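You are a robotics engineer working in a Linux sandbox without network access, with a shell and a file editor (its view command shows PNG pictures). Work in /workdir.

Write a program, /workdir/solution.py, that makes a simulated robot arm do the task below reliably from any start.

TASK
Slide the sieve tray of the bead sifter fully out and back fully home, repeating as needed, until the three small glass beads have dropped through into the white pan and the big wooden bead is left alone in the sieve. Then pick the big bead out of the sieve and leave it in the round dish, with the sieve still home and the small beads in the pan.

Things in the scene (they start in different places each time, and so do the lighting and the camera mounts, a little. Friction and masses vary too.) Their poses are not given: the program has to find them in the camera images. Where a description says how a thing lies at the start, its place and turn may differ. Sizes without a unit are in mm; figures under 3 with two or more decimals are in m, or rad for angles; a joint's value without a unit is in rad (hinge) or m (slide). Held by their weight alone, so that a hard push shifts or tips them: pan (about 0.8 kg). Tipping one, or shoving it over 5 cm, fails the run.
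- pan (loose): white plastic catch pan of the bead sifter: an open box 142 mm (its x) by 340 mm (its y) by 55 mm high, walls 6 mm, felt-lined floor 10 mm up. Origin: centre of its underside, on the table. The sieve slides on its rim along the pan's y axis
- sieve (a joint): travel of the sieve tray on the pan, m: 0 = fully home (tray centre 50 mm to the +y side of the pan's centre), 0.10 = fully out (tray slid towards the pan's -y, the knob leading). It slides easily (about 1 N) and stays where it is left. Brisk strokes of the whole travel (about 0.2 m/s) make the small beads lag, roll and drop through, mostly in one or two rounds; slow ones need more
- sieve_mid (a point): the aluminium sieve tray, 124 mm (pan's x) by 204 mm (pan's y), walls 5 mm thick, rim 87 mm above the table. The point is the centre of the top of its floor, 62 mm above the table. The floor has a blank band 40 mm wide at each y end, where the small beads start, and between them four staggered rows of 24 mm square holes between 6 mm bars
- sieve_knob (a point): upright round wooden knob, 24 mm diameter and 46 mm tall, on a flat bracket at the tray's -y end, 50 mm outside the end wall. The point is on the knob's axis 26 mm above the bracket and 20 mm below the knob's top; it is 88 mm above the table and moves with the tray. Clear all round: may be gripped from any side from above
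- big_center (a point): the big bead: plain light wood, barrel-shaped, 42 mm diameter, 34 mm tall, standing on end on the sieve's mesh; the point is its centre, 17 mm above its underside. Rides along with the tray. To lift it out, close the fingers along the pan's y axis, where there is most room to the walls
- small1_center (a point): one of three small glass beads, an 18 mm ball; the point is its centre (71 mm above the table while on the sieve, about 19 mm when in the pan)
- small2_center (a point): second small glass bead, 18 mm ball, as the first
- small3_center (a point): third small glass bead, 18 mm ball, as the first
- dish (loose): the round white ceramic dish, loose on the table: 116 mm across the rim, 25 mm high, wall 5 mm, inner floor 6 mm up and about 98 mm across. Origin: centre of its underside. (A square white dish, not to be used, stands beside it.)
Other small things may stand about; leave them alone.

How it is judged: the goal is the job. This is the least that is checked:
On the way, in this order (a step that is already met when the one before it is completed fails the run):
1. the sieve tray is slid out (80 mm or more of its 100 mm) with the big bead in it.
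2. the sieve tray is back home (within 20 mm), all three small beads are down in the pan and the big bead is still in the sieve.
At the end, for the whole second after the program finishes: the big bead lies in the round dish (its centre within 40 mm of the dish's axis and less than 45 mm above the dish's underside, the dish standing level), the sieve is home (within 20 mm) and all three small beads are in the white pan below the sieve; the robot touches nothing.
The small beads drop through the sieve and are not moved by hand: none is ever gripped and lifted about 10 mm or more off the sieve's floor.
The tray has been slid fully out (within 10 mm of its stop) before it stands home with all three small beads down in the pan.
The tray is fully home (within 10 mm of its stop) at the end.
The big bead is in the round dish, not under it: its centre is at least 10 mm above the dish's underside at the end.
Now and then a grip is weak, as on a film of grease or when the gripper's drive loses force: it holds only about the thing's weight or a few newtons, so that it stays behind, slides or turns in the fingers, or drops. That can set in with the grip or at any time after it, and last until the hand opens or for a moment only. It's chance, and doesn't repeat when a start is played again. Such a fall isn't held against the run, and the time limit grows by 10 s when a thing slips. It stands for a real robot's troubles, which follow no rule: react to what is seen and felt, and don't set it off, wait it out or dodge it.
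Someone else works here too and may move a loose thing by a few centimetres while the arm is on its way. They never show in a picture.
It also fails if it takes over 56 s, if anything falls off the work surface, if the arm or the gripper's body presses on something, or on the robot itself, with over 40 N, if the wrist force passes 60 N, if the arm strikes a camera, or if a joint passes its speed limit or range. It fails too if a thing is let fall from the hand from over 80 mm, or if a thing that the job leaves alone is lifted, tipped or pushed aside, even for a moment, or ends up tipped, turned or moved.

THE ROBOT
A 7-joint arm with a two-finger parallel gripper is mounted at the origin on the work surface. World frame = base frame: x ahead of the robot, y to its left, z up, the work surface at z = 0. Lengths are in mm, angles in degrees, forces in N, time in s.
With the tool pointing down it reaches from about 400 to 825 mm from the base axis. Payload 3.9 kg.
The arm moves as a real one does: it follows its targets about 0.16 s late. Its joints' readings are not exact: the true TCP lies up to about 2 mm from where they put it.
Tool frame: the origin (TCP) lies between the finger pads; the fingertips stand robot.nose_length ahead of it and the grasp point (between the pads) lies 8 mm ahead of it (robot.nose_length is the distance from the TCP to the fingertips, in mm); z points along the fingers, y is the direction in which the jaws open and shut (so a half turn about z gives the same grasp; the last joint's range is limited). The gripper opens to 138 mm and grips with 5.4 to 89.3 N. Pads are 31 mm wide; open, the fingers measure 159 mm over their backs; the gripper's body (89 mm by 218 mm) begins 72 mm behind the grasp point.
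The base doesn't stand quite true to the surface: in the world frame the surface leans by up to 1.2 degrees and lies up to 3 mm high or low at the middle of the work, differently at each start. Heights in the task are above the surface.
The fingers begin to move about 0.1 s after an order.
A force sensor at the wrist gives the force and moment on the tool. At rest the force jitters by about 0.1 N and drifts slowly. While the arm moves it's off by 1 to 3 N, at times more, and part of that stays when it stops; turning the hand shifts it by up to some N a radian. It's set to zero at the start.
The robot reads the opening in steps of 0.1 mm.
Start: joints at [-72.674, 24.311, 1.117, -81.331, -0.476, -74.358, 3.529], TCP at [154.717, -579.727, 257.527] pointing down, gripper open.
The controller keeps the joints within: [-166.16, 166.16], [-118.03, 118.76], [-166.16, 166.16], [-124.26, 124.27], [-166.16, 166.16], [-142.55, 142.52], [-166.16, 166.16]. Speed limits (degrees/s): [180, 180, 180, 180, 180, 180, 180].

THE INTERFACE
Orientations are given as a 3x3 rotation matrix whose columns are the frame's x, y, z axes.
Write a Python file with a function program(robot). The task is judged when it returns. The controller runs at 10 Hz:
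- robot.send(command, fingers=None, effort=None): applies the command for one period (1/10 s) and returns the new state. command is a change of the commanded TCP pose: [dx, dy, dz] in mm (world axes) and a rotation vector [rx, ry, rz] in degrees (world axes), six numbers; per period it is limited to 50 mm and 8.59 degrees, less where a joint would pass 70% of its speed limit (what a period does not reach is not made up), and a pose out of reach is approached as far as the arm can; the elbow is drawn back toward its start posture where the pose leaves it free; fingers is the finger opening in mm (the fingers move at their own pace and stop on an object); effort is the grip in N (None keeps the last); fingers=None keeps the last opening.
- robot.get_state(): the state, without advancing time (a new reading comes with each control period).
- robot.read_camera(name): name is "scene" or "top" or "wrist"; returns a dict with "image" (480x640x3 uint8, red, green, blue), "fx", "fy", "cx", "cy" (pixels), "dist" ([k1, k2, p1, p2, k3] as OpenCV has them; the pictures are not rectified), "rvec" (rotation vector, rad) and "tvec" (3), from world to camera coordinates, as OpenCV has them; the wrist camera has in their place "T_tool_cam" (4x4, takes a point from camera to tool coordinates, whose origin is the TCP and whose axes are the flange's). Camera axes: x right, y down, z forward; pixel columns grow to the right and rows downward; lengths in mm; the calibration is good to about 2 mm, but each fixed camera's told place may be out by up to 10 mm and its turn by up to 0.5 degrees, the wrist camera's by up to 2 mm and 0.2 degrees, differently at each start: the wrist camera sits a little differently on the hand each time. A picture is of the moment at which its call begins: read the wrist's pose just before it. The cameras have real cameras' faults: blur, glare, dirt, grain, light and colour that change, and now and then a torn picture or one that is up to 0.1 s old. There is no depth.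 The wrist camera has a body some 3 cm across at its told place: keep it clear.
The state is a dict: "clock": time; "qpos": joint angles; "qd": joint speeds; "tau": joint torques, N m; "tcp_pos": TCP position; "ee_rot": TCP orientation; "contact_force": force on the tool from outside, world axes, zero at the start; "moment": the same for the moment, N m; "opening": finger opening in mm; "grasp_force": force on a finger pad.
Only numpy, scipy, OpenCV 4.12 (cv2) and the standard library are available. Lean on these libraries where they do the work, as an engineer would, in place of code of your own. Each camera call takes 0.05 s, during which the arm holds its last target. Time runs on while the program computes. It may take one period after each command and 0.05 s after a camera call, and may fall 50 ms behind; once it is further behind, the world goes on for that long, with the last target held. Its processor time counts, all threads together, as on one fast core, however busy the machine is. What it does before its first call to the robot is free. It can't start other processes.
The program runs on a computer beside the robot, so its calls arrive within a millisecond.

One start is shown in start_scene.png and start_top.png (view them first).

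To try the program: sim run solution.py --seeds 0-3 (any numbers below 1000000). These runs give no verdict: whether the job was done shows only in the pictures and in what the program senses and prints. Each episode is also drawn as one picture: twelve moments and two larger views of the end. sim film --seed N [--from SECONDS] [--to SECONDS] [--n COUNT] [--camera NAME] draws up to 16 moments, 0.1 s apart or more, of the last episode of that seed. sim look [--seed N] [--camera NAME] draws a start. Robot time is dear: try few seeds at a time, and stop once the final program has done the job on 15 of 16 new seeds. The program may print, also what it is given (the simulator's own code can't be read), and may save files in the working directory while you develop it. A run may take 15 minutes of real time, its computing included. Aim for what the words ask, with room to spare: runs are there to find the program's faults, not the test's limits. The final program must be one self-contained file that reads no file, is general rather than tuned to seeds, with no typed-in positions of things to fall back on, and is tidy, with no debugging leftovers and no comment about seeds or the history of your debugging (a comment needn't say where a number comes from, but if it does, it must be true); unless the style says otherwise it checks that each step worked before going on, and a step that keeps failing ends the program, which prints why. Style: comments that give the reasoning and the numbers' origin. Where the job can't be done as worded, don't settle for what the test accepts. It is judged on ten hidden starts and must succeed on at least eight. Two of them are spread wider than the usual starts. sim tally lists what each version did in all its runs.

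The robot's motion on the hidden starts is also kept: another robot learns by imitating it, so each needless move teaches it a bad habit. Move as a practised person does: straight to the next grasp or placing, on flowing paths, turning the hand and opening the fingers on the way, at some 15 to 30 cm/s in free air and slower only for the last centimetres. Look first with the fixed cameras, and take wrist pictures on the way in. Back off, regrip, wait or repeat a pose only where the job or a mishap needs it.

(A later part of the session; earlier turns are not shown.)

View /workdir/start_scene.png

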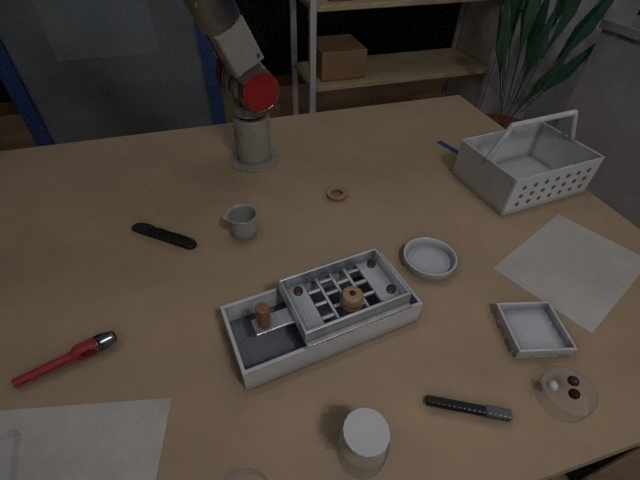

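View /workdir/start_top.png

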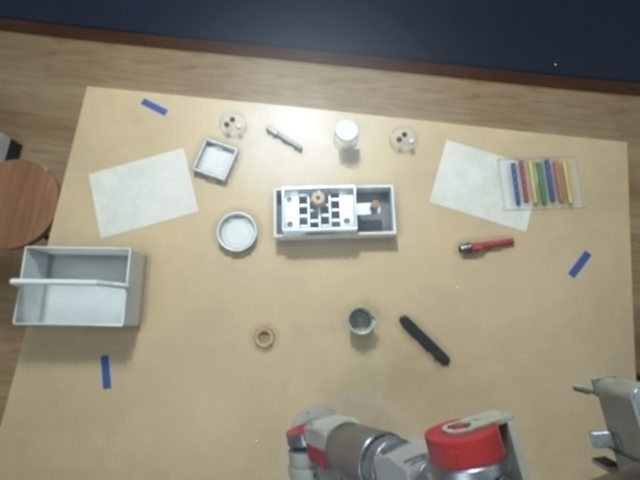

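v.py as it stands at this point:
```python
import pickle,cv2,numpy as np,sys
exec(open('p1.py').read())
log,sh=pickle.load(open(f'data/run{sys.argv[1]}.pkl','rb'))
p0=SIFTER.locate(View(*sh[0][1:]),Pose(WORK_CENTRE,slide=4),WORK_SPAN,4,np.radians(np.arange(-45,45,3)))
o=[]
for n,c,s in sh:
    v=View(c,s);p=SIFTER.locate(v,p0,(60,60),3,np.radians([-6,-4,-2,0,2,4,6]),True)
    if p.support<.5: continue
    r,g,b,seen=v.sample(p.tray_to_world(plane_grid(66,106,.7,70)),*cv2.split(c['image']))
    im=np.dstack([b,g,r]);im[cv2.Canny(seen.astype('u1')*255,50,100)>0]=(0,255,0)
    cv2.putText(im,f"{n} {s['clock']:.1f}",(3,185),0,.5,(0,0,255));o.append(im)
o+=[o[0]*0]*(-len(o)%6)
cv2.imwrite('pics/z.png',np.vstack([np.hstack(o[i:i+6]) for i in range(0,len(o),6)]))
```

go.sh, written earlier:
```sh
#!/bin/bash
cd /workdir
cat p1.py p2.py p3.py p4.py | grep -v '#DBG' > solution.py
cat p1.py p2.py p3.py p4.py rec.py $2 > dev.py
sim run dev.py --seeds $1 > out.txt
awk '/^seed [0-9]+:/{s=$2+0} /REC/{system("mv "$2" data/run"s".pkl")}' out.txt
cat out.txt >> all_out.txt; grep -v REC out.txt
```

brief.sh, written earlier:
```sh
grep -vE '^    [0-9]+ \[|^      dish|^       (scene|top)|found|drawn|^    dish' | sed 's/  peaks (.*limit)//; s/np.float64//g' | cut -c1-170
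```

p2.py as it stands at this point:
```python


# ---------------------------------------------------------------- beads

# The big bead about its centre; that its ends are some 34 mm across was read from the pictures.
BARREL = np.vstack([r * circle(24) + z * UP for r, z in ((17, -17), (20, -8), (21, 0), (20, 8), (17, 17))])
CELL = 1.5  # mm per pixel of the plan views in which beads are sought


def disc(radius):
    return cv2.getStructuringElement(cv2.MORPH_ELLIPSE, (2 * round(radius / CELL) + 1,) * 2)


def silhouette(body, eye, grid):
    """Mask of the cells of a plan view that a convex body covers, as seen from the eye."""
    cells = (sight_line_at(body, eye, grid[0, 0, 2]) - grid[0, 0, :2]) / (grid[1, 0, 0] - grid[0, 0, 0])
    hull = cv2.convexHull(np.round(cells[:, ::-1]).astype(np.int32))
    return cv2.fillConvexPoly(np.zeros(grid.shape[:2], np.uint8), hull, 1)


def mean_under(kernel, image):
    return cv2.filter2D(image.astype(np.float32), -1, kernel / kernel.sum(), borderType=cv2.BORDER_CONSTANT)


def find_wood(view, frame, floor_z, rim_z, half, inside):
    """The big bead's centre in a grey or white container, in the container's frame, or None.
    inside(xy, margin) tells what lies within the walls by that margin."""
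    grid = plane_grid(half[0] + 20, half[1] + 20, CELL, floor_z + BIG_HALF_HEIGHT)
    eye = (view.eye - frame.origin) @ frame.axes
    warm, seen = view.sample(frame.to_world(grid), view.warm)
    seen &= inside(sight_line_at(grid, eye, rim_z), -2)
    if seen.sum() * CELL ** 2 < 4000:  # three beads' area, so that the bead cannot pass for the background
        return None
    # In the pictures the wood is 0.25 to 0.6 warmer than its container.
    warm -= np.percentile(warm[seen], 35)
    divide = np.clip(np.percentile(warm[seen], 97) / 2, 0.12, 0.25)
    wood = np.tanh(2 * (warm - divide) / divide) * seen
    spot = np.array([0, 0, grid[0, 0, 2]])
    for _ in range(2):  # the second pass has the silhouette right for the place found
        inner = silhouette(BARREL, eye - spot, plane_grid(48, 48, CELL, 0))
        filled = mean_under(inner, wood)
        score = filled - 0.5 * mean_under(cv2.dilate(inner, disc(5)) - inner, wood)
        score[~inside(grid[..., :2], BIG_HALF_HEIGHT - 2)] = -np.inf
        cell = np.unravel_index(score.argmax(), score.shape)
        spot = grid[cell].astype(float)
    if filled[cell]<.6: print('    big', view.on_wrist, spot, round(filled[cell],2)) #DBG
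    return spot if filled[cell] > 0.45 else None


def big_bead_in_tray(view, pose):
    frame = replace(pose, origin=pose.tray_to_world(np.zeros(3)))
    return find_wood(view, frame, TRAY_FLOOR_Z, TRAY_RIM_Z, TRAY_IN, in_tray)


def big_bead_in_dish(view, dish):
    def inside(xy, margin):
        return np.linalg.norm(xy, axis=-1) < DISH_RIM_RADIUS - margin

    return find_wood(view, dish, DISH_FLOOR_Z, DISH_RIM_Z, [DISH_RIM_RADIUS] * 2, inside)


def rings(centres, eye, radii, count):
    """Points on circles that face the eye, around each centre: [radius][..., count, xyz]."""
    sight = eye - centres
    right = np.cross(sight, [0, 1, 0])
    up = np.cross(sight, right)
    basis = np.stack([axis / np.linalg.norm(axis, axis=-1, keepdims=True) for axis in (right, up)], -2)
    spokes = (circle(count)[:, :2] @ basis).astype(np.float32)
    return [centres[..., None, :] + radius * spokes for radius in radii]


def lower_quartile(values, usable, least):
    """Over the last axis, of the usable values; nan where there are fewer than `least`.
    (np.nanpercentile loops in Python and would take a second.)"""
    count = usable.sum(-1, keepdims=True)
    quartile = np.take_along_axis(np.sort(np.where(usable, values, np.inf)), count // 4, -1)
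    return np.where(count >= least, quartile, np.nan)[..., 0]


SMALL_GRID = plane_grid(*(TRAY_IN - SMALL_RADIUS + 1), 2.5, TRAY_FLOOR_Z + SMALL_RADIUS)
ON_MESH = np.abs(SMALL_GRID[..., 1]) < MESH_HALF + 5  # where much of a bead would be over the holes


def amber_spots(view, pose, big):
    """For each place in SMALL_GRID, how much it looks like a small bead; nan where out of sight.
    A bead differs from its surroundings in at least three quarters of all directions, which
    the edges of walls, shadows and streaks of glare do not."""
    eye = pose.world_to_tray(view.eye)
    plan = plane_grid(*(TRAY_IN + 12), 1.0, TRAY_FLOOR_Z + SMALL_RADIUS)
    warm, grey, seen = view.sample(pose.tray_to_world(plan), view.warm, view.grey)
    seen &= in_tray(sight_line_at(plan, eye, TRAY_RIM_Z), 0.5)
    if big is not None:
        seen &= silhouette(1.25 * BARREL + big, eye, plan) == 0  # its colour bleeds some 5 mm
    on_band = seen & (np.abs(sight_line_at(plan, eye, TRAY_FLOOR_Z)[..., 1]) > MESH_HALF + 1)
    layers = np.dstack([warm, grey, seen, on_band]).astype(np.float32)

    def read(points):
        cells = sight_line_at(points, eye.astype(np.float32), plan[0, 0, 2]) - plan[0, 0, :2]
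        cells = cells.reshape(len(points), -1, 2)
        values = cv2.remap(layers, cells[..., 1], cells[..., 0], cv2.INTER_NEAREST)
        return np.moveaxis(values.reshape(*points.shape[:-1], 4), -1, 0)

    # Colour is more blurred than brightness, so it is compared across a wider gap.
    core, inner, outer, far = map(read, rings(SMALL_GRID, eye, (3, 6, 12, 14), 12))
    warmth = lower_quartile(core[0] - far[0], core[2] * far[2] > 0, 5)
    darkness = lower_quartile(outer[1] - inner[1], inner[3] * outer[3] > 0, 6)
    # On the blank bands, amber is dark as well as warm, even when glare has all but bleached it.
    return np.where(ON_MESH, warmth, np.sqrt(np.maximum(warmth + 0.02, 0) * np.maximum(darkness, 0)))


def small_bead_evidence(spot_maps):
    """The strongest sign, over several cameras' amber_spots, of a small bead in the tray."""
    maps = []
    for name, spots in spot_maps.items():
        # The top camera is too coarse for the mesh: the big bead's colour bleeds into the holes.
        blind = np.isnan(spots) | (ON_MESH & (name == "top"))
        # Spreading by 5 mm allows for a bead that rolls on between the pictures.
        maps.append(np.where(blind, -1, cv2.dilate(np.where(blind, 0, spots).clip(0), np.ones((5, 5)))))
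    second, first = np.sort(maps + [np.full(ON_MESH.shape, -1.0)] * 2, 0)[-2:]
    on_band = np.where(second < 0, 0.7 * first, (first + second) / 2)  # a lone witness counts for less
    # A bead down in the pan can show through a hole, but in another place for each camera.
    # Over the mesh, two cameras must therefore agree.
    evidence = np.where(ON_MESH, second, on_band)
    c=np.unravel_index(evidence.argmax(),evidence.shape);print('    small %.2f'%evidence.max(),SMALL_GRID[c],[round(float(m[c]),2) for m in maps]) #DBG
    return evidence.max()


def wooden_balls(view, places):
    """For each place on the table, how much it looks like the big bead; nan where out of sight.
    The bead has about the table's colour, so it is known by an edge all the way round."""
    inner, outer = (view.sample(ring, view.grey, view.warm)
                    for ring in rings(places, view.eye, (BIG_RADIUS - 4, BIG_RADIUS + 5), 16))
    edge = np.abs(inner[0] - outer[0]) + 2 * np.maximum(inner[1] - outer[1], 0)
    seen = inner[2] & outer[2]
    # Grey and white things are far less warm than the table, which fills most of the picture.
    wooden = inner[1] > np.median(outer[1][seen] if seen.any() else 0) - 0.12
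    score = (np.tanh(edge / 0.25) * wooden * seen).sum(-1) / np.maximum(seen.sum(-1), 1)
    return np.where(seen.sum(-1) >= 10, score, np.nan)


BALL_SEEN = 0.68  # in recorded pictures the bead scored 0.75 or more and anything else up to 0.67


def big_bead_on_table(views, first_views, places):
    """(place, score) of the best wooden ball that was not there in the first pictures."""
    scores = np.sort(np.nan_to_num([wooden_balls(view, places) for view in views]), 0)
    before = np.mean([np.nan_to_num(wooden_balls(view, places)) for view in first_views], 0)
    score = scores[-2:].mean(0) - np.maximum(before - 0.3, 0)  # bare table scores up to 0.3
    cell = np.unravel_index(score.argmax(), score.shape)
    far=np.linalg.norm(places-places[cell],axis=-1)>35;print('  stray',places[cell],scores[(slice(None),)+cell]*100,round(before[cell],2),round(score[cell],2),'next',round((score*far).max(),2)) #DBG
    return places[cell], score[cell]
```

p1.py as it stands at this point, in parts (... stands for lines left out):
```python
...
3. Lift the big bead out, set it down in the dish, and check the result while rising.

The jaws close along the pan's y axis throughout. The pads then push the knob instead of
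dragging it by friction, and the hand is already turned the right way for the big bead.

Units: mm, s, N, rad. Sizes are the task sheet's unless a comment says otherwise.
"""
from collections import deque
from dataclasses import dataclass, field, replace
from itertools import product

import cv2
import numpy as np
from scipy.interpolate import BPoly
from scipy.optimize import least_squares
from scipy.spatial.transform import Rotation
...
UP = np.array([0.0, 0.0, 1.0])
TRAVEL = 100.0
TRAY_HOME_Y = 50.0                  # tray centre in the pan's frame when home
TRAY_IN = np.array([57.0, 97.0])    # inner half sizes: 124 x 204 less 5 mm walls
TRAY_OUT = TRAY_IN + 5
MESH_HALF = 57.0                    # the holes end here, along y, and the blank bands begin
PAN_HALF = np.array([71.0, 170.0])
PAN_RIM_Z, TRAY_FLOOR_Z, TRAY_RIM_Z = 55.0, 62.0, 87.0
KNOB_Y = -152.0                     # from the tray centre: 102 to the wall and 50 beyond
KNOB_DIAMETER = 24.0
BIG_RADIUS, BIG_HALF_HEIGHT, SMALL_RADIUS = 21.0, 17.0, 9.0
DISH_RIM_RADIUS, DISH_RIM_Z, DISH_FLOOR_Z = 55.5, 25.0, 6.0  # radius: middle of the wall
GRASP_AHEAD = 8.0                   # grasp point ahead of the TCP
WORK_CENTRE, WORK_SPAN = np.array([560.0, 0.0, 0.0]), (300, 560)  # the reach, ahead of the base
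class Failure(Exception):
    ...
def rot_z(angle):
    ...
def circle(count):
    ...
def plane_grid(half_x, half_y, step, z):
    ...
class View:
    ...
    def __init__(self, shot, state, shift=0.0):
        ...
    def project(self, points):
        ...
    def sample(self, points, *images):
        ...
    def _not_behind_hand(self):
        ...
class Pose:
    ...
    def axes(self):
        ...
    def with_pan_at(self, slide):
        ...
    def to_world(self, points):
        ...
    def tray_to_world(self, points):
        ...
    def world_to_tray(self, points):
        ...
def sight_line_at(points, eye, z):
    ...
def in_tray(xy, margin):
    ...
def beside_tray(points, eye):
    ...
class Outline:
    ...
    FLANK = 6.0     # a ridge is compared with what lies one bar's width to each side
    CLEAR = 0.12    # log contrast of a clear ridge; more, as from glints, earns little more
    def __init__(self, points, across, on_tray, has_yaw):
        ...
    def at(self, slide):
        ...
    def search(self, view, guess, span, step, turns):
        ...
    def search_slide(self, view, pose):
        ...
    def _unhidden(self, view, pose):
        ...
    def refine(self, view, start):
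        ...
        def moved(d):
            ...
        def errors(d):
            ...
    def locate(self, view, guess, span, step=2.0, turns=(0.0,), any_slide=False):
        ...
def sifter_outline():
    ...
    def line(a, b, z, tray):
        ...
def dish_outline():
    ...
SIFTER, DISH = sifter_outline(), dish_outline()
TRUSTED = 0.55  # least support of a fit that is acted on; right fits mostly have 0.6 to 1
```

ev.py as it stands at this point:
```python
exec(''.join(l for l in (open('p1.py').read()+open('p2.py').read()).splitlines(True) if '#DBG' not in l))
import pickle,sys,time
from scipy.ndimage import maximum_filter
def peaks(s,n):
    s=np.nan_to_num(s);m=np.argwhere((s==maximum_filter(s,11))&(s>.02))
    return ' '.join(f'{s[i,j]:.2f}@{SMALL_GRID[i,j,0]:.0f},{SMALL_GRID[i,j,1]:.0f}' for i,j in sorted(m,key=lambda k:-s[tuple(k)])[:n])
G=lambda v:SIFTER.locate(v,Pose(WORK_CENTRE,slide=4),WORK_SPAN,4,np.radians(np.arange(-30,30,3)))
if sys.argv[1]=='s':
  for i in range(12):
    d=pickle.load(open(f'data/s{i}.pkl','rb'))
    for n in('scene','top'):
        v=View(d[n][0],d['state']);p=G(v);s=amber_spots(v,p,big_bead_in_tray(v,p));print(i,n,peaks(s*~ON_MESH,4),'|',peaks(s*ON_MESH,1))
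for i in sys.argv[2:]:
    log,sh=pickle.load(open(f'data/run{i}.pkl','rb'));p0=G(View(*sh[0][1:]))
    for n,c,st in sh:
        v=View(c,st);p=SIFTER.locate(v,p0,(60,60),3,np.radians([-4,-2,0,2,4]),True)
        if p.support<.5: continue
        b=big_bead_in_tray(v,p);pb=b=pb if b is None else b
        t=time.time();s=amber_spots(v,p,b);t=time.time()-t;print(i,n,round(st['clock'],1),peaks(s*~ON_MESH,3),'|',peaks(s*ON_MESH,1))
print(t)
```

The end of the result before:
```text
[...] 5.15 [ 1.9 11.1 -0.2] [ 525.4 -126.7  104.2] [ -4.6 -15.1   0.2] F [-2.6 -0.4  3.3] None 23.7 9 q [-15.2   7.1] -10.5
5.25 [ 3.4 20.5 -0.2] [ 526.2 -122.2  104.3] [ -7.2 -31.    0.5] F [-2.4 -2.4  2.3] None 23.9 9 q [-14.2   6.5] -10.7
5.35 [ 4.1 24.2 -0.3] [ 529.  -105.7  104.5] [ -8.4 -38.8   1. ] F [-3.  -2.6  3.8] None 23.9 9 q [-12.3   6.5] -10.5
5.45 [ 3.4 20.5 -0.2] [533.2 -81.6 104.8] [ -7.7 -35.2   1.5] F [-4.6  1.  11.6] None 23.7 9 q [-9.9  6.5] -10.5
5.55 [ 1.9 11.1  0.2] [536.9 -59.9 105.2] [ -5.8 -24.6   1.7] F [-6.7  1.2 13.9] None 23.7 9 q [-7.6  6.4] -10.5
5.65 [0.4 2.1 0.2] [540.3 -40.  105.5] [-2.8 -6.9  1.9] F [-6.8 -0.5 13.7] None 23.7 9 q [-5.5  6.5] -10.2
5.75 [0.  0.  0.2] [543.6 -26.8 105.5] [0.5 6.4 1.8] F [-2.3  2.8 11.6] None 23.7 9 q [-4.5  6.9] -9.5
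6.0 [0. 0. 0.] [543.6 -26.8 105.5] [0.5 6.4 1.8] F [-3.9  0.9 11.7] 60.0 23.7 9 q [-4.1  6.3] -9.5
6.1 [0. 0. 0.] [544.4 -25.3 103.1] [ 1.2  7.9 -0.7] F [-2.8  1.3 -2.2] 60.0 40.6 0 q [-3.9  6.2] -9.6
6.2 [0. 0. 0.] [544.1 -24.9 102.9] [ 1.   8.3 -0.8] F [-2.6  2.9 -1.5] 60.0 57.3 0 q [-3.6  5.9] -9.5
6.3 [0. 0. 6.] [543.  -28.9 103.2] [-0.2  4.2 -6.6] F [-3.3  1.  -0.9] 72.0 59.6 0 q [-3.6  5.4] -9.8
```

```bash
cd /workdir; cat > drop2.py <<'E'

# test harness only: stale pan estimate, and a drop back into the tray from about 50 mm
_f=Job.find_sifter
def _find(self):
    _f(self)
    if not hasattr(self,'_o'):
        self._o=1; self.sifter=replace(self.sifter,origin=self.sifter.origin+[28,-28,0],yaw=self.sifter.yaw+.12)
Job.find_sifter=_find
_c=Job.carry_to_dish
def _carry(self,fz):
    if not hasattr(self,'_d'):
        self._d=1; r=self.robot; s0=r.send; n=[0]
        def send(c,fingers=None,effort=None):
            if n[0] or (r.get_state()['tcp_pos'][2]>fz+70 and self.holds_bead()):
                n[0]+=1
                if n[0]==1: fingers=50; print('DROP',r.get_state()['clock'])
                if n[0]==3: fingers=0; r.send=s0
            return s0(c,fingers,effort)
        r.send=send
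    return _c(self,fz)
Job.carry_to_dish=_carry
E
./go.sh 15-18 drop2.py | sh brief.sh; ./go.sh 19-24 | sh brief.sh
```

```text
seed 15: ran (16.72 s, 0.17 s of it while the program computed)
: {'wrist_N': 9.86, 'joint_speed': 0.34}
  printed:
    grip [543.4  76.   -1.3] yaw -15.7 s 8.1 lean [ 0.  -0.1] sup 0.88 [  -0.3 -152.5  105.1]
      stroke 99.2 4.975
      out [99.2 97.3]
      stroke -0.0 5.825
       wrist [542.8  76.7  -1.4] yaw -16.1 s 4.2 lean [ 0.  -0.1] sup 0.88
        small 0.03 [ 17.5 -25.   71. ] [0.03, -1.0, 0.03]
        small 0.05 [-50.  85.  71.] [0.04, 0.0, 0.07]
        small 0.04 [-50.  85.  71.] [0.04, 0.0, 0.05]
        small 0.08 [ 45. -90.  71.] [-1.0, -1.0, 0.11]
    bead 41.538 [-25.3   5.9  89.3] [-25.5   6.   79. ]
    DROP 9.175
    SLIP 9.675 False
        big True [-30. -27.  23.] -0.74
        big False [ 27. -30.  23.] -0.71
    The big bead is not in the dish; fetching it again.
    bead 40.158 [-24.8  73.5 108.7] [-24.  72.  79.]
    final [542.2  77.4  -2.8] yaw -15.7 s 7.7 lean [-0. -0.] sup 0.88 [543.2  76.3  -2.8] yaw -16.1 s 7.0 lean [ 0. -0.] sup 0.99
    Done after 1 round(s): the sieve is clear and home, the big bead is in the dish.
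seed 16: ran (16.92 s, 0.27 s of it while the program computed)
: {'wrist_N': 14.39, 'joint_speed': 0.3}; upsets: ['dish was moved 20 mm at 9.2 s']
  printed:
    grip [447.9 -22.2   3.8] yaw -5.6 s 7.8 lean [-0.  0.] sup 0.72 [   0.  -149.5  107. ]
      stroke 96.4 4.7167
      weak 381.75 [461.1 -14.6   3.8] yaw -5.9 s 96.9 lean [-0. -0.] sup 0.59
      out [96.4 96.9]
      stroke 4.6 5.5667
      weak 381.75 [461.4 -10.3   3.8] yaw -6.5 s 11.0 lean [-0. -0.] sup 0.57
        big False [19.5  7.5 79. ] 0.47
       wrist [448.6 -17.6   4.6] yaw -6.3 s 4.7 lean [-0.   0.1] sup 0.87
        small 0.06 [ 37.5 -40.   71. ] [0.06, -1.0, 0.06]
        small 0.05 [-42.5 -90.   71. ] [0.04, 0.04, 0.06]
        small 0.05 [-42.5 -90.   71. ] [0.04, 0.04, 0.06]
    bead 41.538 [23.2  7.4 88.7] [24.   7.5 79. ]
    DROP 8.9667
    SLIP 9.4667 False
        big True [ 4.5 21.  23. ] -0.96
        big False [-37.5  15.   23. ] -0.69
    The big bead is not in the dish; fetching it again.
    bead 44.022 [29.  43.5 89.2] [28.5 45.  79. ]
    final [447.3 -11.1   2.8] yaw -6.4 s 5.9 lean [-0. -0.] sup 0.72 [449.2 -19.1   2.8] yaw -5.9 s 2.8 lean [-0. -0.] sup 0.99
    Done after 1 round(s): the sieve is clear and home, the big bead is in the dish.
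seed 17: ran (24.72 s, 0.27 s of it while the program computed)
: {'wrist_N': 19.31, 'joint_speed': 0.29}
  printed:
    grip [482.3   4.5   1.5] yaw -4.3 s 5.4 lean [ 0.  -0.1] sup 0.86 [  -1.2 -151.3  104.8]
      stroke 95.4 4.5667
      out [95.4 94.3]
      stroke 3.6 5.4167
       wrist [482.6   4.5   1.4] yaw -4.0 s 1.2 lean [ 0.1 -0.1] sup 0.88
        small 0.12 [ 15.  -57.5  71. ] [0.18, -1.0, 0.12]
        small 0.19 [ 17.5 -57.5  71. ] [0.22, -1.0, 0.19]
    A small bead is still in the sieve; sifting again.
    grip [483.    4.6   1.9] yaw -4.0 s 3.3 lean [ 0.  -0.1] sup 0.86 [   0.1 -151.2  105.2]
      stroke 95.7 9.4167
      out [95.7 94.2]
      stroke 4.4 10.4667
       wrist [482.5   4.2   1.4] yaw -4.6 s 4.7 lean [ 0.  -0.1] sup 0.92
        small 0.16 [ 15.  -57.5  71. ] [0.2, -1.0, 0.16]
      stroke 96.2 11.3167
      out [96.2 92.8]
      stroke 2.7 12.0667
       wrist [483.3   4.8   1.6] yaw -3.6 s 5.5 lean [ 0.  -0.1] sup 0.92
        small 0.16 [ 15.  -57.5  71. ] [0.17, -1.0, 0.16]
        small 0.18 [ 17.5 -57.5  71. ] [0.21, -1.0, 0.18]
        small 0.21 [ 20.  -47.5  71. ] [0.25, -1.0, 0.21]
    A small bead is still in the sieve; sifting again.
    grip [483.4   4.7   1.8] yaw -3.7 s 6.4 lean [ 0.  -0.1] sup 0.88 [   0.1 -151.3  105.4]
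      stroke 97.3 16.2167
      out [97.3 96.5]
      stroke 4.4 17.2667
       wrist [482.7   3.9   1.3] yaw -4.9 s 6.2 lean [ 0. -0.] sup 0.90
        small 0.17 [ 17.5 -60.   71. ] [0.18, -1.0, 0.17]
        small 0.20 [ 17.5 -57.5  71. ] [0.27, -1.0, 0.2]
    A small bead is still in the sieve; sifting again.
    grip [482.7   4.    1.5] yaw -4.9 s 6.9 lean [ 0.  -0.1] sup 0.93 [  -0.2 -151.4  106. ]
      stroke 96.9 21.1667
      out [96.9 96.7]
      stroke 4.6 22.1167
       wrist [482.4   4.    1.2] yaw -5.6 s 4.8 lean [ 0. -0.] sup 0.95
        small 0.18 [ 17.5 -57.5  71. ] [0.25, -1.0, 0.18]
        small 0.27 [ 20.  -57.5  71. ] [0.31, -1.0, 0.27]
    A small bead is still in the sieve; sifting again.
    Stopped: small beads keep turning up in the sieve.
seed 18: ran (17.22 s, 0.22 s of it while the program computed)
: {'wrist_N': 13.73, 'joint_speed': 0.31}; upsets: ['dish was moved 35 mm at 13.2 s']
  printed:
    grip [517.9  16.3   2.9] yaw -14.5 s 13.4 lean [0. 0.] sup 0.84 [  -0.8 -150.4  104.8]
      stroke 99.4 4.8167
      out [99.4 97.3]
      stroke 1.8 5.6667
      weak 381.75 [525.1  20.    2.8] yaw -15.3 s 5.4 lean [-0. -0.] sup 0.64
        big False [18.  0. 79.] 0.19
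       wrist [517.3  16.    2.4] yaw -15.2 s 4.0 lean [-0. -0.] sup 0.83
        small 0.07 [ 7.5  7.5 71. ] [0.07, -1.0, 0.09]
        small 0.04 [40. 35. 71.] [0.04, -1.0, 0.05]
        small 0.04 [-45.  85.  71.] [0.05, 0.0, 0.03]
    bead 41.538 [23.7 -2.6 89.3] [22.5  0.  79. ]
    DROP 8.9667
    SLIP 9.4667 False
        big True [-10.5  39.   23. ] -0.75
        big False [-34.5  21.   23. ] -0.62
    The big bead is not in the dish; fetching it again.
        big True [13.5 15.  79. ] 0.59
        big True [13.5 15.  79. ] 0.5
    bead 40.986 [13.7 15.1 89.4] [13.5 15.  79. ]
        big True [  0.  -10.5  23. ] 0.43
        big False [-1.5 -4.5 23. ] 0.58
    final [516.6  17.8   0.9] yaw -15.0 s 4.9 lean [-0. -0.] sup 0.78 [518.   16.6   0.9] yaw -14.9 s 4.2 lean [-0.  0.] sup 0.89
    Done after 1 round(s): the sieve is clear and home, the big bead is in the dish.
4 run
seed 19: ran (13.63 s, 0.28 s of it while the program computed)
: {'wrist_N': 18.94, 'joint_speed': 0.19}
  printed:
    grip [625.5  -8.5   0.7] yaw -15.5 s 4.1 lean [ 0.1 -0.1] sup 0.90 [   0.4 -150.7  103.7]
      stroke 99.9 4.8333
      out [99.9 97.5]
      stroke -1.6 5.6833
       wrist [624.9  -9.1   0.7] yaw -16.7 s 2.0 lean [ 0.1 -0.1] sup 0.88
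        small 0.04 [ 37.5 -90.   71. ] [0.03, -1.0, 0.05]
        small 0.05 [-50.  85.  71.] [0.04, 0.02, 0.07]
        small 0.05 [-50.  85.  71.] [0.04, 0.02, 0.06]
        small 0.04 [ 40. -85.  71.] [0.03, -1.0, 0.05]
    bead 41.675999999999995 [10.8 -0.1 89.4] [10.5  0.  79. ]
    final [623.8  -9.6  -1.5] yaw -15.7 s 1.2 lean [ 0. -0.] sup 0.88 [626.2  -9.2  -1.5] yaw -16.2 s 1.7 lean [ 0. -0.] sup 0.98
    Done after 1 round(s): the sieve is clear and home, the big bead is in the dish.
seed 20: ran (13.63 s, 0.23 s of it while the program computed)
: {'wrist_N': 11.9, 'joint_speed': 0.19}; upsets: ['dish was moved 26 mm at 9.4 s']
  printed:
    grip [470.6  14.5   0.6] yaw 0.7 s 7.7 lean [-0.1 -0. ] sup 0.85 [  -3.2 -148.8  105.4]
      stroke 100.6 4.7333
      out [100.6  96.7]
      stroke 2.8 5.6833
       wrist [472.9  12.9   0.3] yaw 1.8 s 2.8 lean [-0. -0.] sup 0.87
        small 0.07 [-45.  -72.5  71. ] [0.1, 0.0, 0.04]
        small 0.09 [-45.  -72.5  71. ] [0.1, 0.0, 0.08]
        big True [-22.5   6.   79. ] 0.53
        small 0.08 [-45.  -72.5  71. ] [0.1, 0.0, 0.06]
    bead 41.538 [-23.1   5.3  88.8] [-22.5   6.   79. ]
    final [471.7  14.4  -0. ] yaw 0.9 s 1.5 lean [-0. -0.] sup 0.86 [473.5  11.4   0. ] yaw 2.1 s -1.2 lean [-0. -0.] sup 1.00
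    Done after 1 round(s): the sieve is clear and home, the big bead is in the dish.
seed 21: ran (13.79 s, 0.34 s of it while the program computed)
: {'wrist_N': 10.41, 'joint_speed': 0.15}
  printed:
    grip [545.5  31.2  -1. ] yaw -14.3 s 7.7 lean [-0.   0.2] sup 0.92 [  -1.3 -150.8  106.2]
      stroke 98.1 4.9417
      out [98.1 99.7]
      stroke -2.3 5.7917
      weak 381.75 [538.5  33.5  -0.9] yaw -14.5 s -0.3 lean [0. 0.] sup 0.65
       wrist [546.   34.5  -1.1] yaw -14.1 s -1.4 lean [0.  0.2] sup 0.89
        small 0.04 [ 40. -65.  71.] [-1.0, -1.0, 0.06]
        small 0.05 [-45.  85.  71.] [0.0, 0.05, 0.06]
        small 0.07 [-15.   37.5  71. ] [0.09, -1.0, 0.07]
        small 0.07 [-15.   37.5  71. ] [0.09, -1.0, 0.07]
    bead 41.538 [17.2  8.  88.8] [18.   7.5 79. ]
    final [547.6  39.    1. ] yaw -14.4 s 3.6 lean [0. 0.] sup 0.81 [545.9  36.1   1. ] yaw -14.0 s 3.4 lean [ 0. -0.] sup 0.99
    Done after 1 round(s): the sieve is clear and home, the big bead is in the dish.
seed 22: ran (13.74 s, 0.29 s of it while the program computed)
: {'wrist_N': 10.51, 'joint_speed': 0.15}
  printed:
    grip [595.  -36.1  -3.9] yaw 5.1 s 4.9 lean [-0.  0.] sup 0.88 [  -0.6 -150.5  105.5]
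      stroke 98.1 4.8417
      out [98.1 96.5]
      stroke 2.4 5.6917
       wrist [597.  -37.6  -4.3] yaw 5.2 s -0.3 lean [-0.   0.1] sup 0.90
        small 0.09 [40.  -7.5 71. ] [0.09, -1.0, 0.09]
        small 0.10 [-2.5 35.  71. ] [0.14, -1.0, 0.1]
        small 0.10 [27.5 85.  71. ] [0.14, 0.0, 0.07]
        small 0.11 [27.5 85.  71. ] [0.14, 0.0, 0.08]
    bead 41.538 [-15.2   1.3  89.2] [-15.   3.  79.]
    final [596.5 -31.1  -4. ] yaw 4.8 s 0.7 lean [-0.  0.] sup 0.94 [597.1 -35.7  -4. ] yaw 5.2 s -0.7 lean [-0. -0.] sup 0.95
    Done after 1 round(s): the sieve is clear and home, the big bead is in the dish.
seed 23: ran (13.52 s, 0.17 s of it while the program computed)
: {'wrist_N': 12.97, 'joint_speed': 0.16}; upsets: ['dish was moved 27 mm at 7.5 s']
  printed:
    grip [616.   26.8   2.9] yaw -13.4 s 7.6 lean [-0.  -0.1] sup 0.85 [  -0.4 -150.9  106.5]
      stroke 96.2 4.825
      out [96.2 97. ]
      stroke -4.3 5.675
       wrist [616.   29.9   2.7] yaw -13.6 s -0.3 lean [-0. -0.] sup 0.87
        small 0.07 [ 37.5 -62.5  71. ] [-1.0, -1.0, 0.11]
        small 0.06 [ 45.  -87.5  71. ] [-1.0, -1.0, 0.08]
        small 0.09 [45.  82.5 71. ] [0.02, 0.07, 0.12]
    bead 41.675999999999995 [-11.5   6.8  89. ] [-10.5   4.5  79. ]
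    final [615.7  32.6   2.8] yaw -13.8 s 5.4 lean [-0. -0.] sup 0.90 [616.   30.2   2.8] yaw -13.9 s 5.0 lean [-0. -0.] sup 0.97
    Done after 1 round(s): the sieve is clear and home, the big bead is in the dish.
seed 24: ran (13.65 s, 0.2 s of it while the program computed)
: {'wrist_N': 15.17, 'joint_speed': 0.22}; upsets: ['dish was moved 35 mm at 9.4 s']
  printed:
    grip [470.2   7.2  -2.1] yaw 0.1 s 6.6 lean [ 0.1 -0.1] sup 0.78 [  -0.8 -152.6  102.5]
      stroke 97.6 4.6
      out [97.6 96.5]
      stroke 0.5 5.55
      weak 381.75 [470.4  11.2  -2.1] yaw 1.4 s 2.6 lean [ 0. -0.] sup 0.64
       wrist [471.6   7.4  -2.2] yaw 1.0 s 1.8 lean [ 0.1 -0.1] sup 0.76
        small 0.04 [-45.  80.  71.] [0.05, 0.04, -1.0]
        big True [13.5 -6.  79. ] 0.59
        small 0.08 [-45.   77.5  71. ] [0.05, 0.03, 0.11]
        small 0.09 [-45.   77.5  71. ] [0.05, 0.03, 0.14]
        small 0.09 [-42.5  87.5  71. ] [0.05, 0.04, 0.13]
    bead 41.4 [14.9 -6.2 89.1] [15. -6. 79.]
    final [472.3   8.3  -2. ] yaw 1.6 s 2.5 lean [ 0. -0.] sup 0.79 [471.6   6.9  -2. ] yaw 1.1 s 1.3 lean [ 0. -0.] sup 0.98
    Done after 1 round(s): the sieve is clear and home, the big bead is in the dish.
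6 run
```

```bash
cd /workdir; python3 v.py 17; cp $(ls -t pics/film_*_17.png|head -1) pics/a.png
```

View /workdir/pics/z.png

View /workdir/pics/a.png

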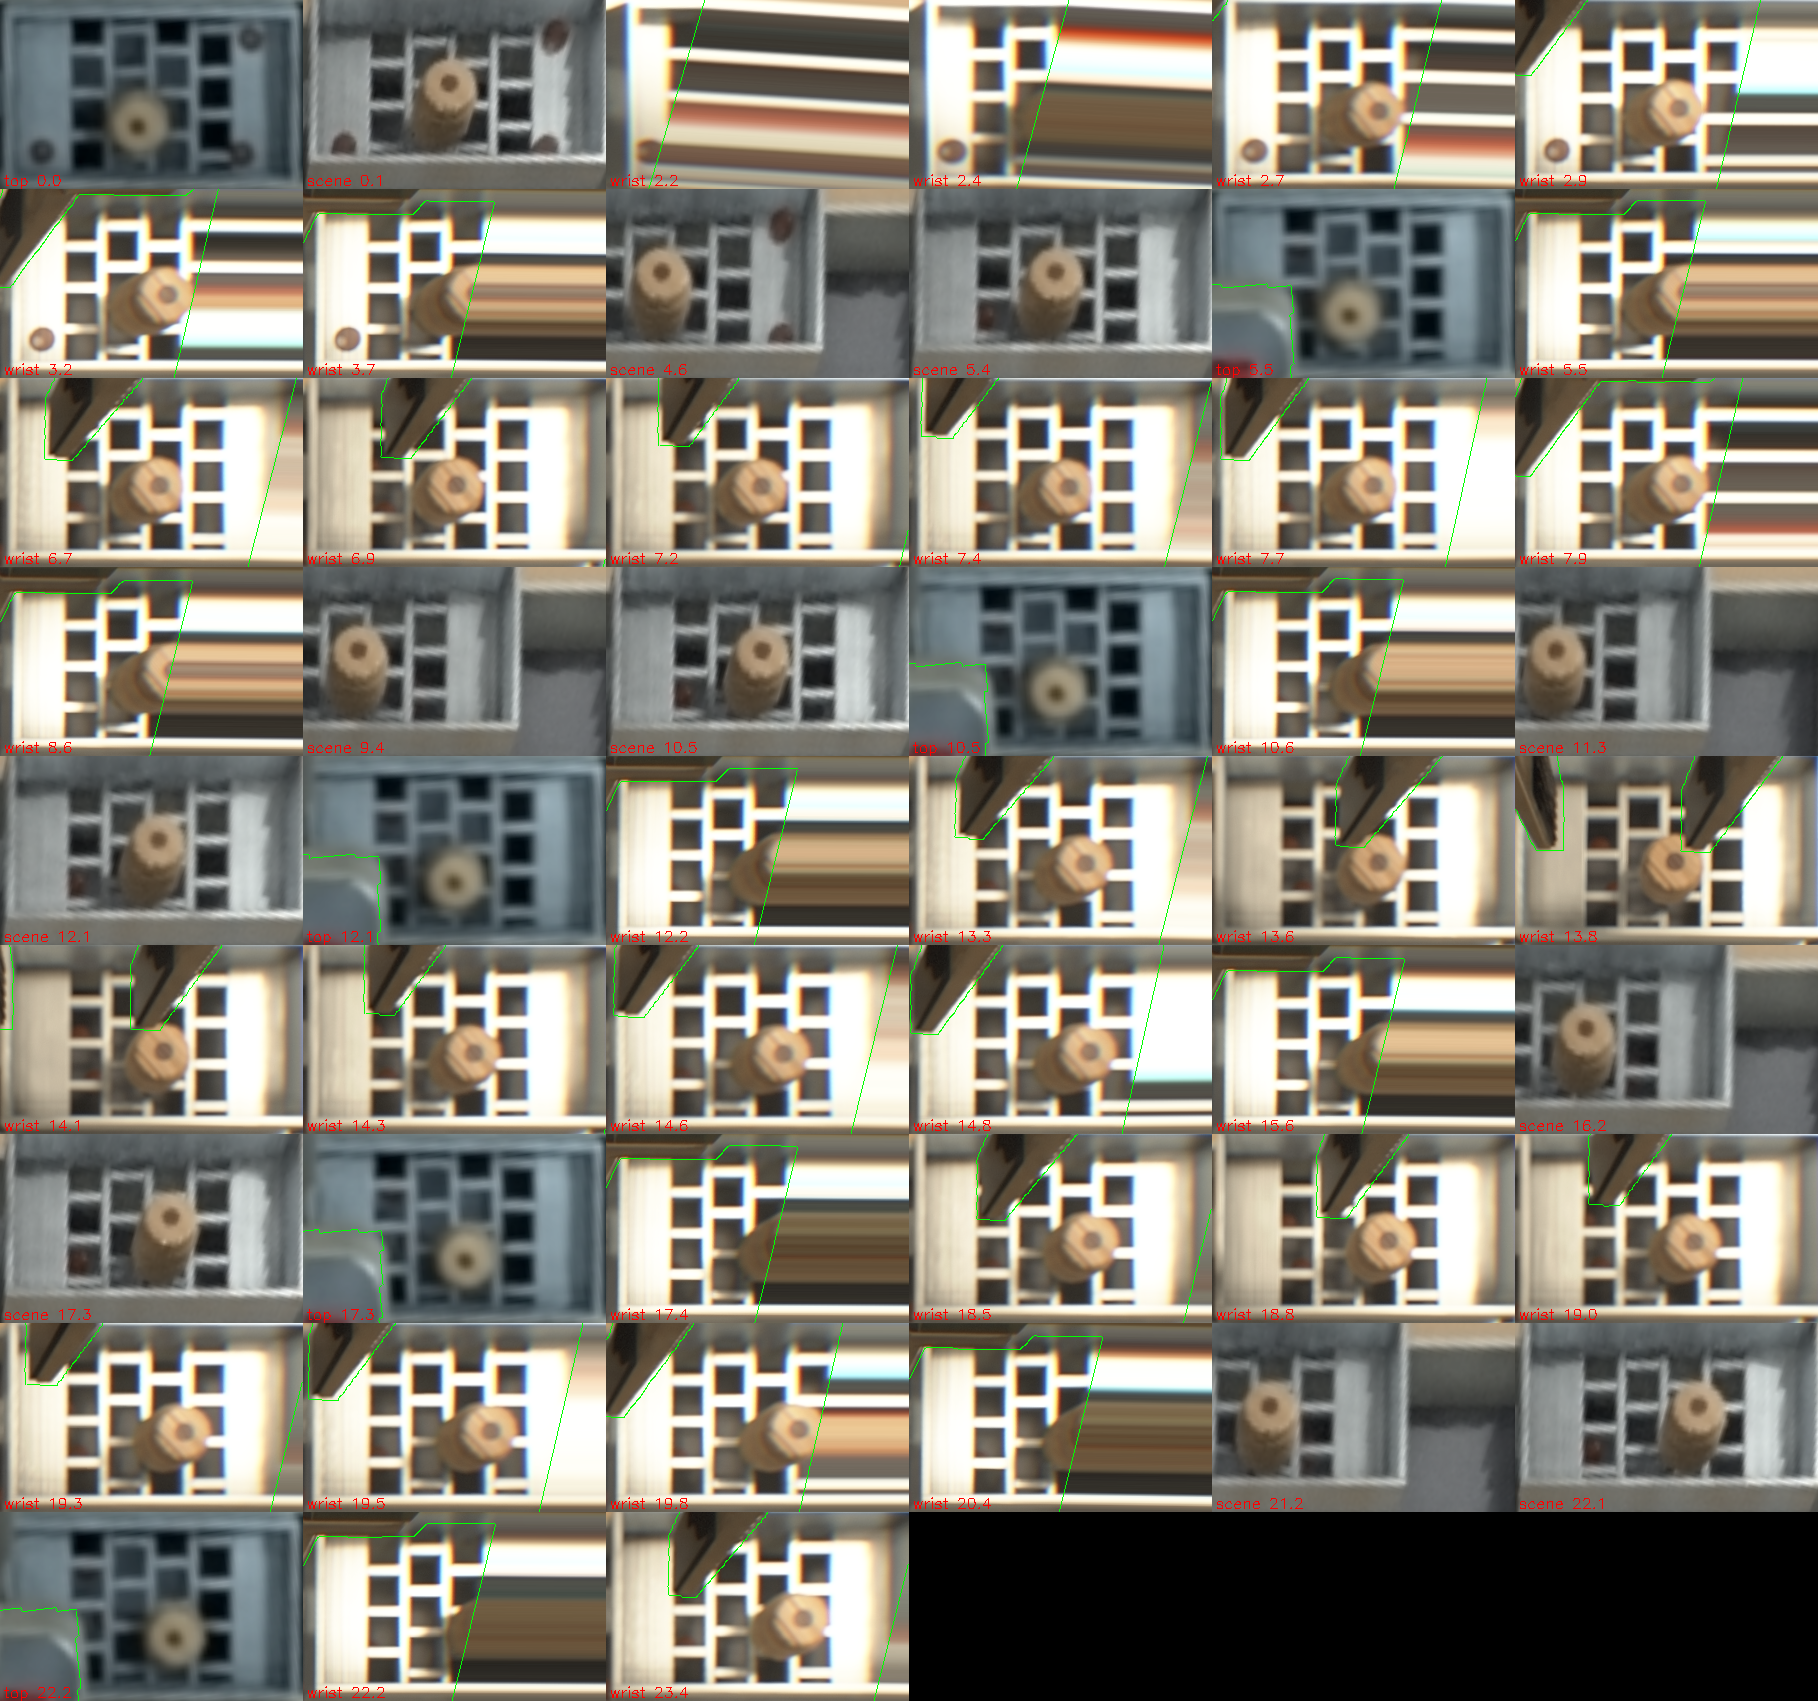

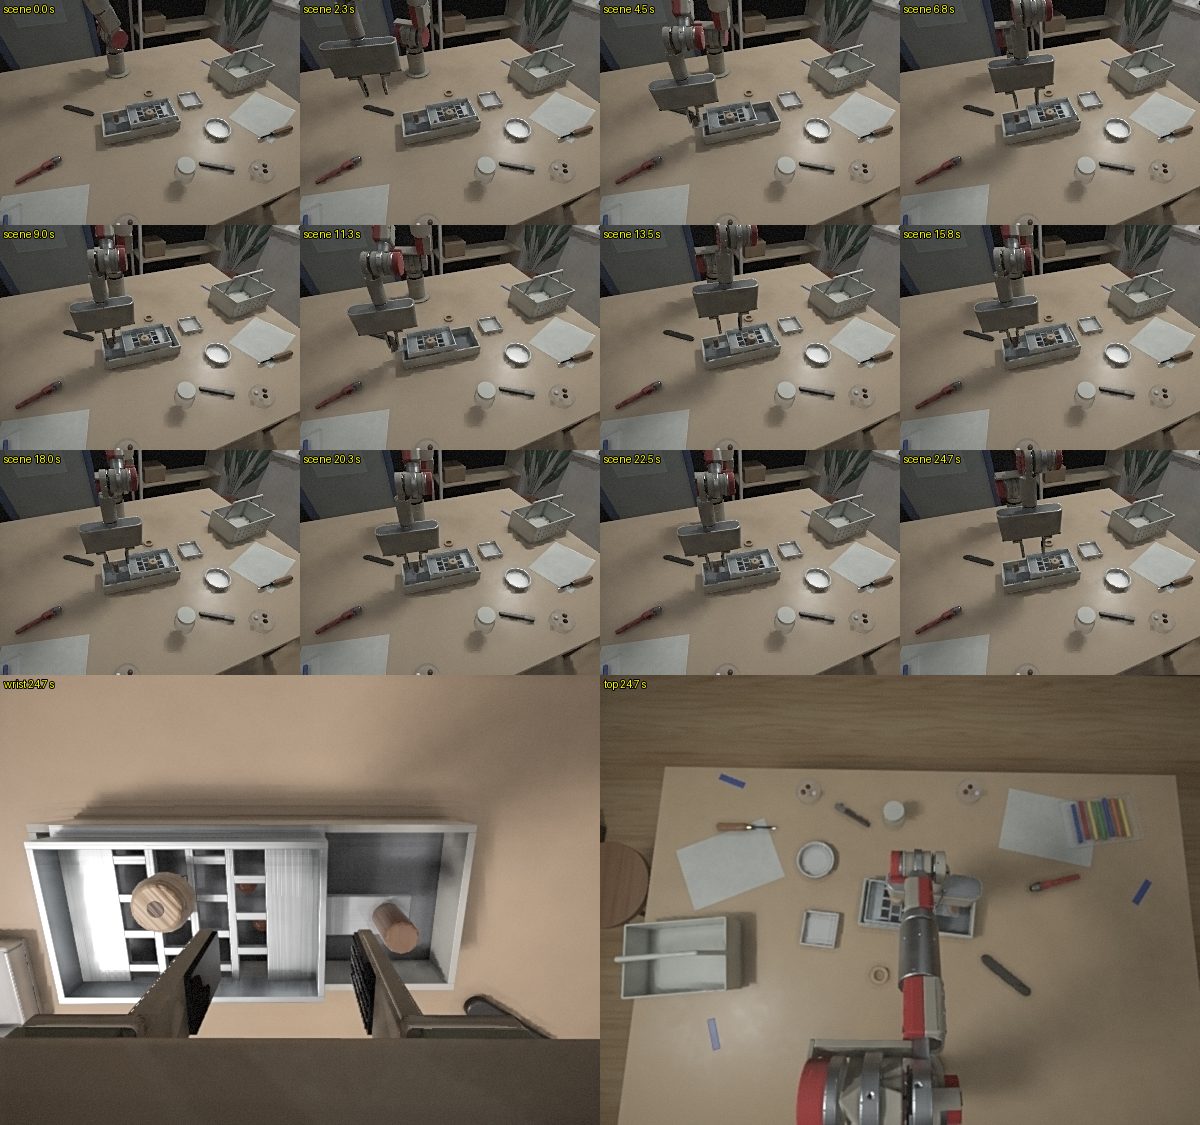

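```bash
cd /workdir; python3 - <<'E'
def rep(s,a,b):
    assert a in s,a
    return s.replace(a,b)
s=open('p2.py').read()
a=s.index("    on_band = seen & (np.abs");b=s.index("    def read(")
s=s[:a]+'''    x, y = np.moveaxis(sight_line_at(plan, eye, TRAY_FLOOR_Z), -1, 0)
    on_band = np.abs(y) > MESH_HALF + 1
    # The middle 4 mm of the bars, laid out as in sifter_outline.
    on_bar = (np.abs(y % 30 - 15) > 13) | (np.abs((x + 15 * (y // 30)) % 30 - 15) > 13)
    layers = np.dstack([warm, grey, seen, seen & on_band, seen & (on_band | on_bar)]).astype(np.float32)

'''+s[b:]
s=rep(s,"return np.moveaxis(values.reshape(*points.shape[:-1], 4), -1, 0)","return Ring(*np.moveaxis(values.reshape(*points.shape[:-1], -1), -1, 0))")
s=rep(s,"SMALL_GRID = plane",'Ring = namedtuple("Ring", "warm grey seen band metal")\nSMALL_GRID = plane')
a=s.index("    warmth = lower_quartile");b=s.index("def small_bead_evidence")
s=s[:a]+'''    warmth = lower_quartile(core.warm - far.warm, core.seen * far.seen > 0, 5)
    dark_on_band = lower_quartile(outer.grey - inner.grey, inner.band * outer.band > 0, 6)
    # A bead on the mesh hides the bar it rests on. One in the pan leaves the bars bright.
    dark_on_bar = lower_quartile(outer.grey, outer.metal > 0, 1) + lower_quartile(-inner.grey, inner.metal > 0, 2)
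    darkness = np.where(ON_MESH, dark_on_bar, dark_on_band)
    # Amber on aluminium is both warm and dark. Reflections and shadows are only one of the two.
    return np.sqrt(np.maximum(warmth + 0.02, 0) * np.maximum(darkness, 0))


'''+s[b:]
s=rep(s,'''    # A bead down in the pan can show through a hole, but in another place for each camera.
    # Over the mesh, two cameras must therefore agree.''','''    # The mesh is the busier ground, with the pan's beads showing through: two cameras must agree.''')
open('p2.py','w').write(s)
s=open('p1.py').read().replace("import deque","import namedtuple");open('p1.py','w').write(s)
E
cat > ev4.py <<'E'
exec(''.join(l for l in (open('p1.py').read()+open('p2.py').read()).splitlines(True) if '#DBG' not in l))
import pickle,sys
G=lambda v:SIFTER.locate(v,Pose(WORK_CENTRE,slide=4),WORK_SPAN,4,np.radians(np.arange(-30,30,3)),True)
for i in range(25):
    log,sh=pickle.load(open(f'data/run{i}.pkl','rb'));p0=G(View(*sh[0][1:]));M={};ev=[];mx={};first={}
    t0=[s[2]['clock'] for s in sh if s[0]=='top'][1]-.06
    for n,c,st in sh:
        v=View(c,st);p=SIFTER.locate(v,p0,(45,60),3,np.radians([-4,-2,0,2,4]))
        if p.support<.44: continue
        b=big_bead_in_tray(v,p);pb=b=pb if b is None else b
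        if 30<st['opening']<50 : break
        if st['clock']<1: first[n]=amber_spots(v,p,b)
        if st['clock']<t0: continue
        M[n]=amber_spots(v,p,b);mx[n]=max(mx.get(n,0),np.nanmax(M[n]*ON_MESH))
        if n=='wrist': ev.append(small_bead_evidence(M))
    print(i,'start %.2f'%small_bead_evidence(first),'after %.2f'%max(ev),'mesh',{k:round(float(x),2) for k,x in mx.items()})
E
python3 ev4.py; sed 's/^import pickle,sys,time/ON_MESH=np.abs(SMALL_GRID[...,1])<99\nimport pickle,sys,time;t=0/; s/peaks(s\*ON_MESH,1)/peaks(s*ON_MESH,4)/' ev.py > ev5.py; python3 ev5.py s | grep scene
```

```text
0 start 0.10 after 0.09 mesh {'scene': 0.1, 'top': 0.12, 'wrist': 0.1}
1 start 0.12 after 0.14 mesh {'scene': 0.16, 'top': 0.22, 'wrist': 0.15}
2 start 0.36 after 0.11 mesh {'scene': 0.14, 'top': 0.14, 'wrist': 0.17}
3 start 0.29 after 0.14 mesh {'scene': 0.15, 'top': 0.13, 'wrist': 0.13}
4 start 0.31 after 0.10 mesh {'scene': 0.12, 'top': 0.19, 'wrist': 0.12}
5 start 0.26 after 0.10 mesh {'scene': 0.18, 'top': 0.14, 'wrist': 0.16}
6 start 0.25 after 0.17 mesh {'scene': 0.1, 'top': 0.2, 'wrist': 0.12}
7 start 0.26 after 0.11 mesh {'scene': 0.11, 'top': 0.11, 'wrist': 0.15}
8 start 0.31 after 0.09 mesh {'scene': 0.1, 'top': 0.13, 'wrist': 0.12}
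9 start 0.32 after 0.08 mesh {'scene': 0.08, 'top': 0.12, 'wrist': 0.13}
10 start 0.28 after 0.11 mesh {'scene': 0.16, 'top': 0.2, 'wrist': 0.16}
11 start 0.28 after 0.10 mesh {'scene': 0.1, 'top': 0.12, 'wrist': 0.16}
12 start 0.34 after 0.08 mesh {'scene': 0.1, 'top': 0.18, 'wrist': 0.17}
13 start 0.26 after 0.08 mesh {'scene': 0.09, 'top': 0.09, 'wrist': 0.18}
14 start 0.23 after 0.06 mesh {'scene': 0.07, 'top': 0.14, 'wrist': 0.13}
15 start 0.23 after 0.08 mesh {'scene': 0.08, 'top': 0.13, 'wrist': 0.19}
16 start 0.27 after 0.06 mesh {'scene': 0.08, 'top': 0.12, 'wrist': 0.12}
17 start 0.23 after 0.13 mesh {'scene': 0.22, 'top': 0.18, 'wrist': 0.22}
18 start 0.23 after 0.08 mesh {'scene': 0.12, 'top': 0.11, 'wrist': 0.13}
19 start 0.29 after 0.06 mesh {'scene': 0.09, 'top': 0.13, 'wrist': 0.1}
20 start 0.33 after 0.11 mesh {'scene': 0.14, 'top': 0.19, 'wrist': 0.14}
21 start 0.26 after 0.07 mesh {'scene': 0.07, 'top': 0.15, 'wrist': 0.13}
22 start 0.28 after 0.12 mesh {'scene': 0.18, 'top': 0.08, 'wrist': 0.18}
23 start 0.37 after 0.10 mesh {'scene': 0.07, 'top': 0.1, 'wrist': 0.15}
24 start 0.32 after 0.09 mesh {'scene': 0.09, 'top': 0.2, 'wrist': 0.15}
0 scene  | 0.34@-42,-68 0.19@38,85 0.18@-32,80 0.08@-32,38
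1 scene  | 0.28@5,-80 0.16@38,62 0.13@-40,75 0.12@18,-15
2 scene  | 0.43@32,75 0.42@-28,-75 0.40@-35,70 0.12@15,-15
3 scene  | 0.40@32,-75 0.37@38,62 0.36@-40,68 0.11@10,-25
4 scene  | 0.38@45,78 0.31@-2,-75 0.30@-40,80 0.16@-38,-50
5 scene  | 0.29@-22,-80 0.28@-42,65 0.27@28,78 0.07@12,-48
6 scene  | 0.28@42,72 0.20@30,-78 0.17@-38,82 0.05@-38,-30
7 scene  | 0.36@-20,-80 0.29@-32,65 0.27@40,72 0.13@45,-32
8 scene  | 0.39@28,80 0.37@-42,78 0.35@-20,-72 0.09@-35,2
9 scene  | 0.40@28,75 0.40@-35,-80 0.31@-32,82 0.06@48,-35
10 scene  | 0.38@-12,-75 0.35@38,80 0.31@-45,75 0.15@-42,30
11 scene  | 0.39@0,-75 0.30@45,72 0.28@-30,65 0.10@0,20
```

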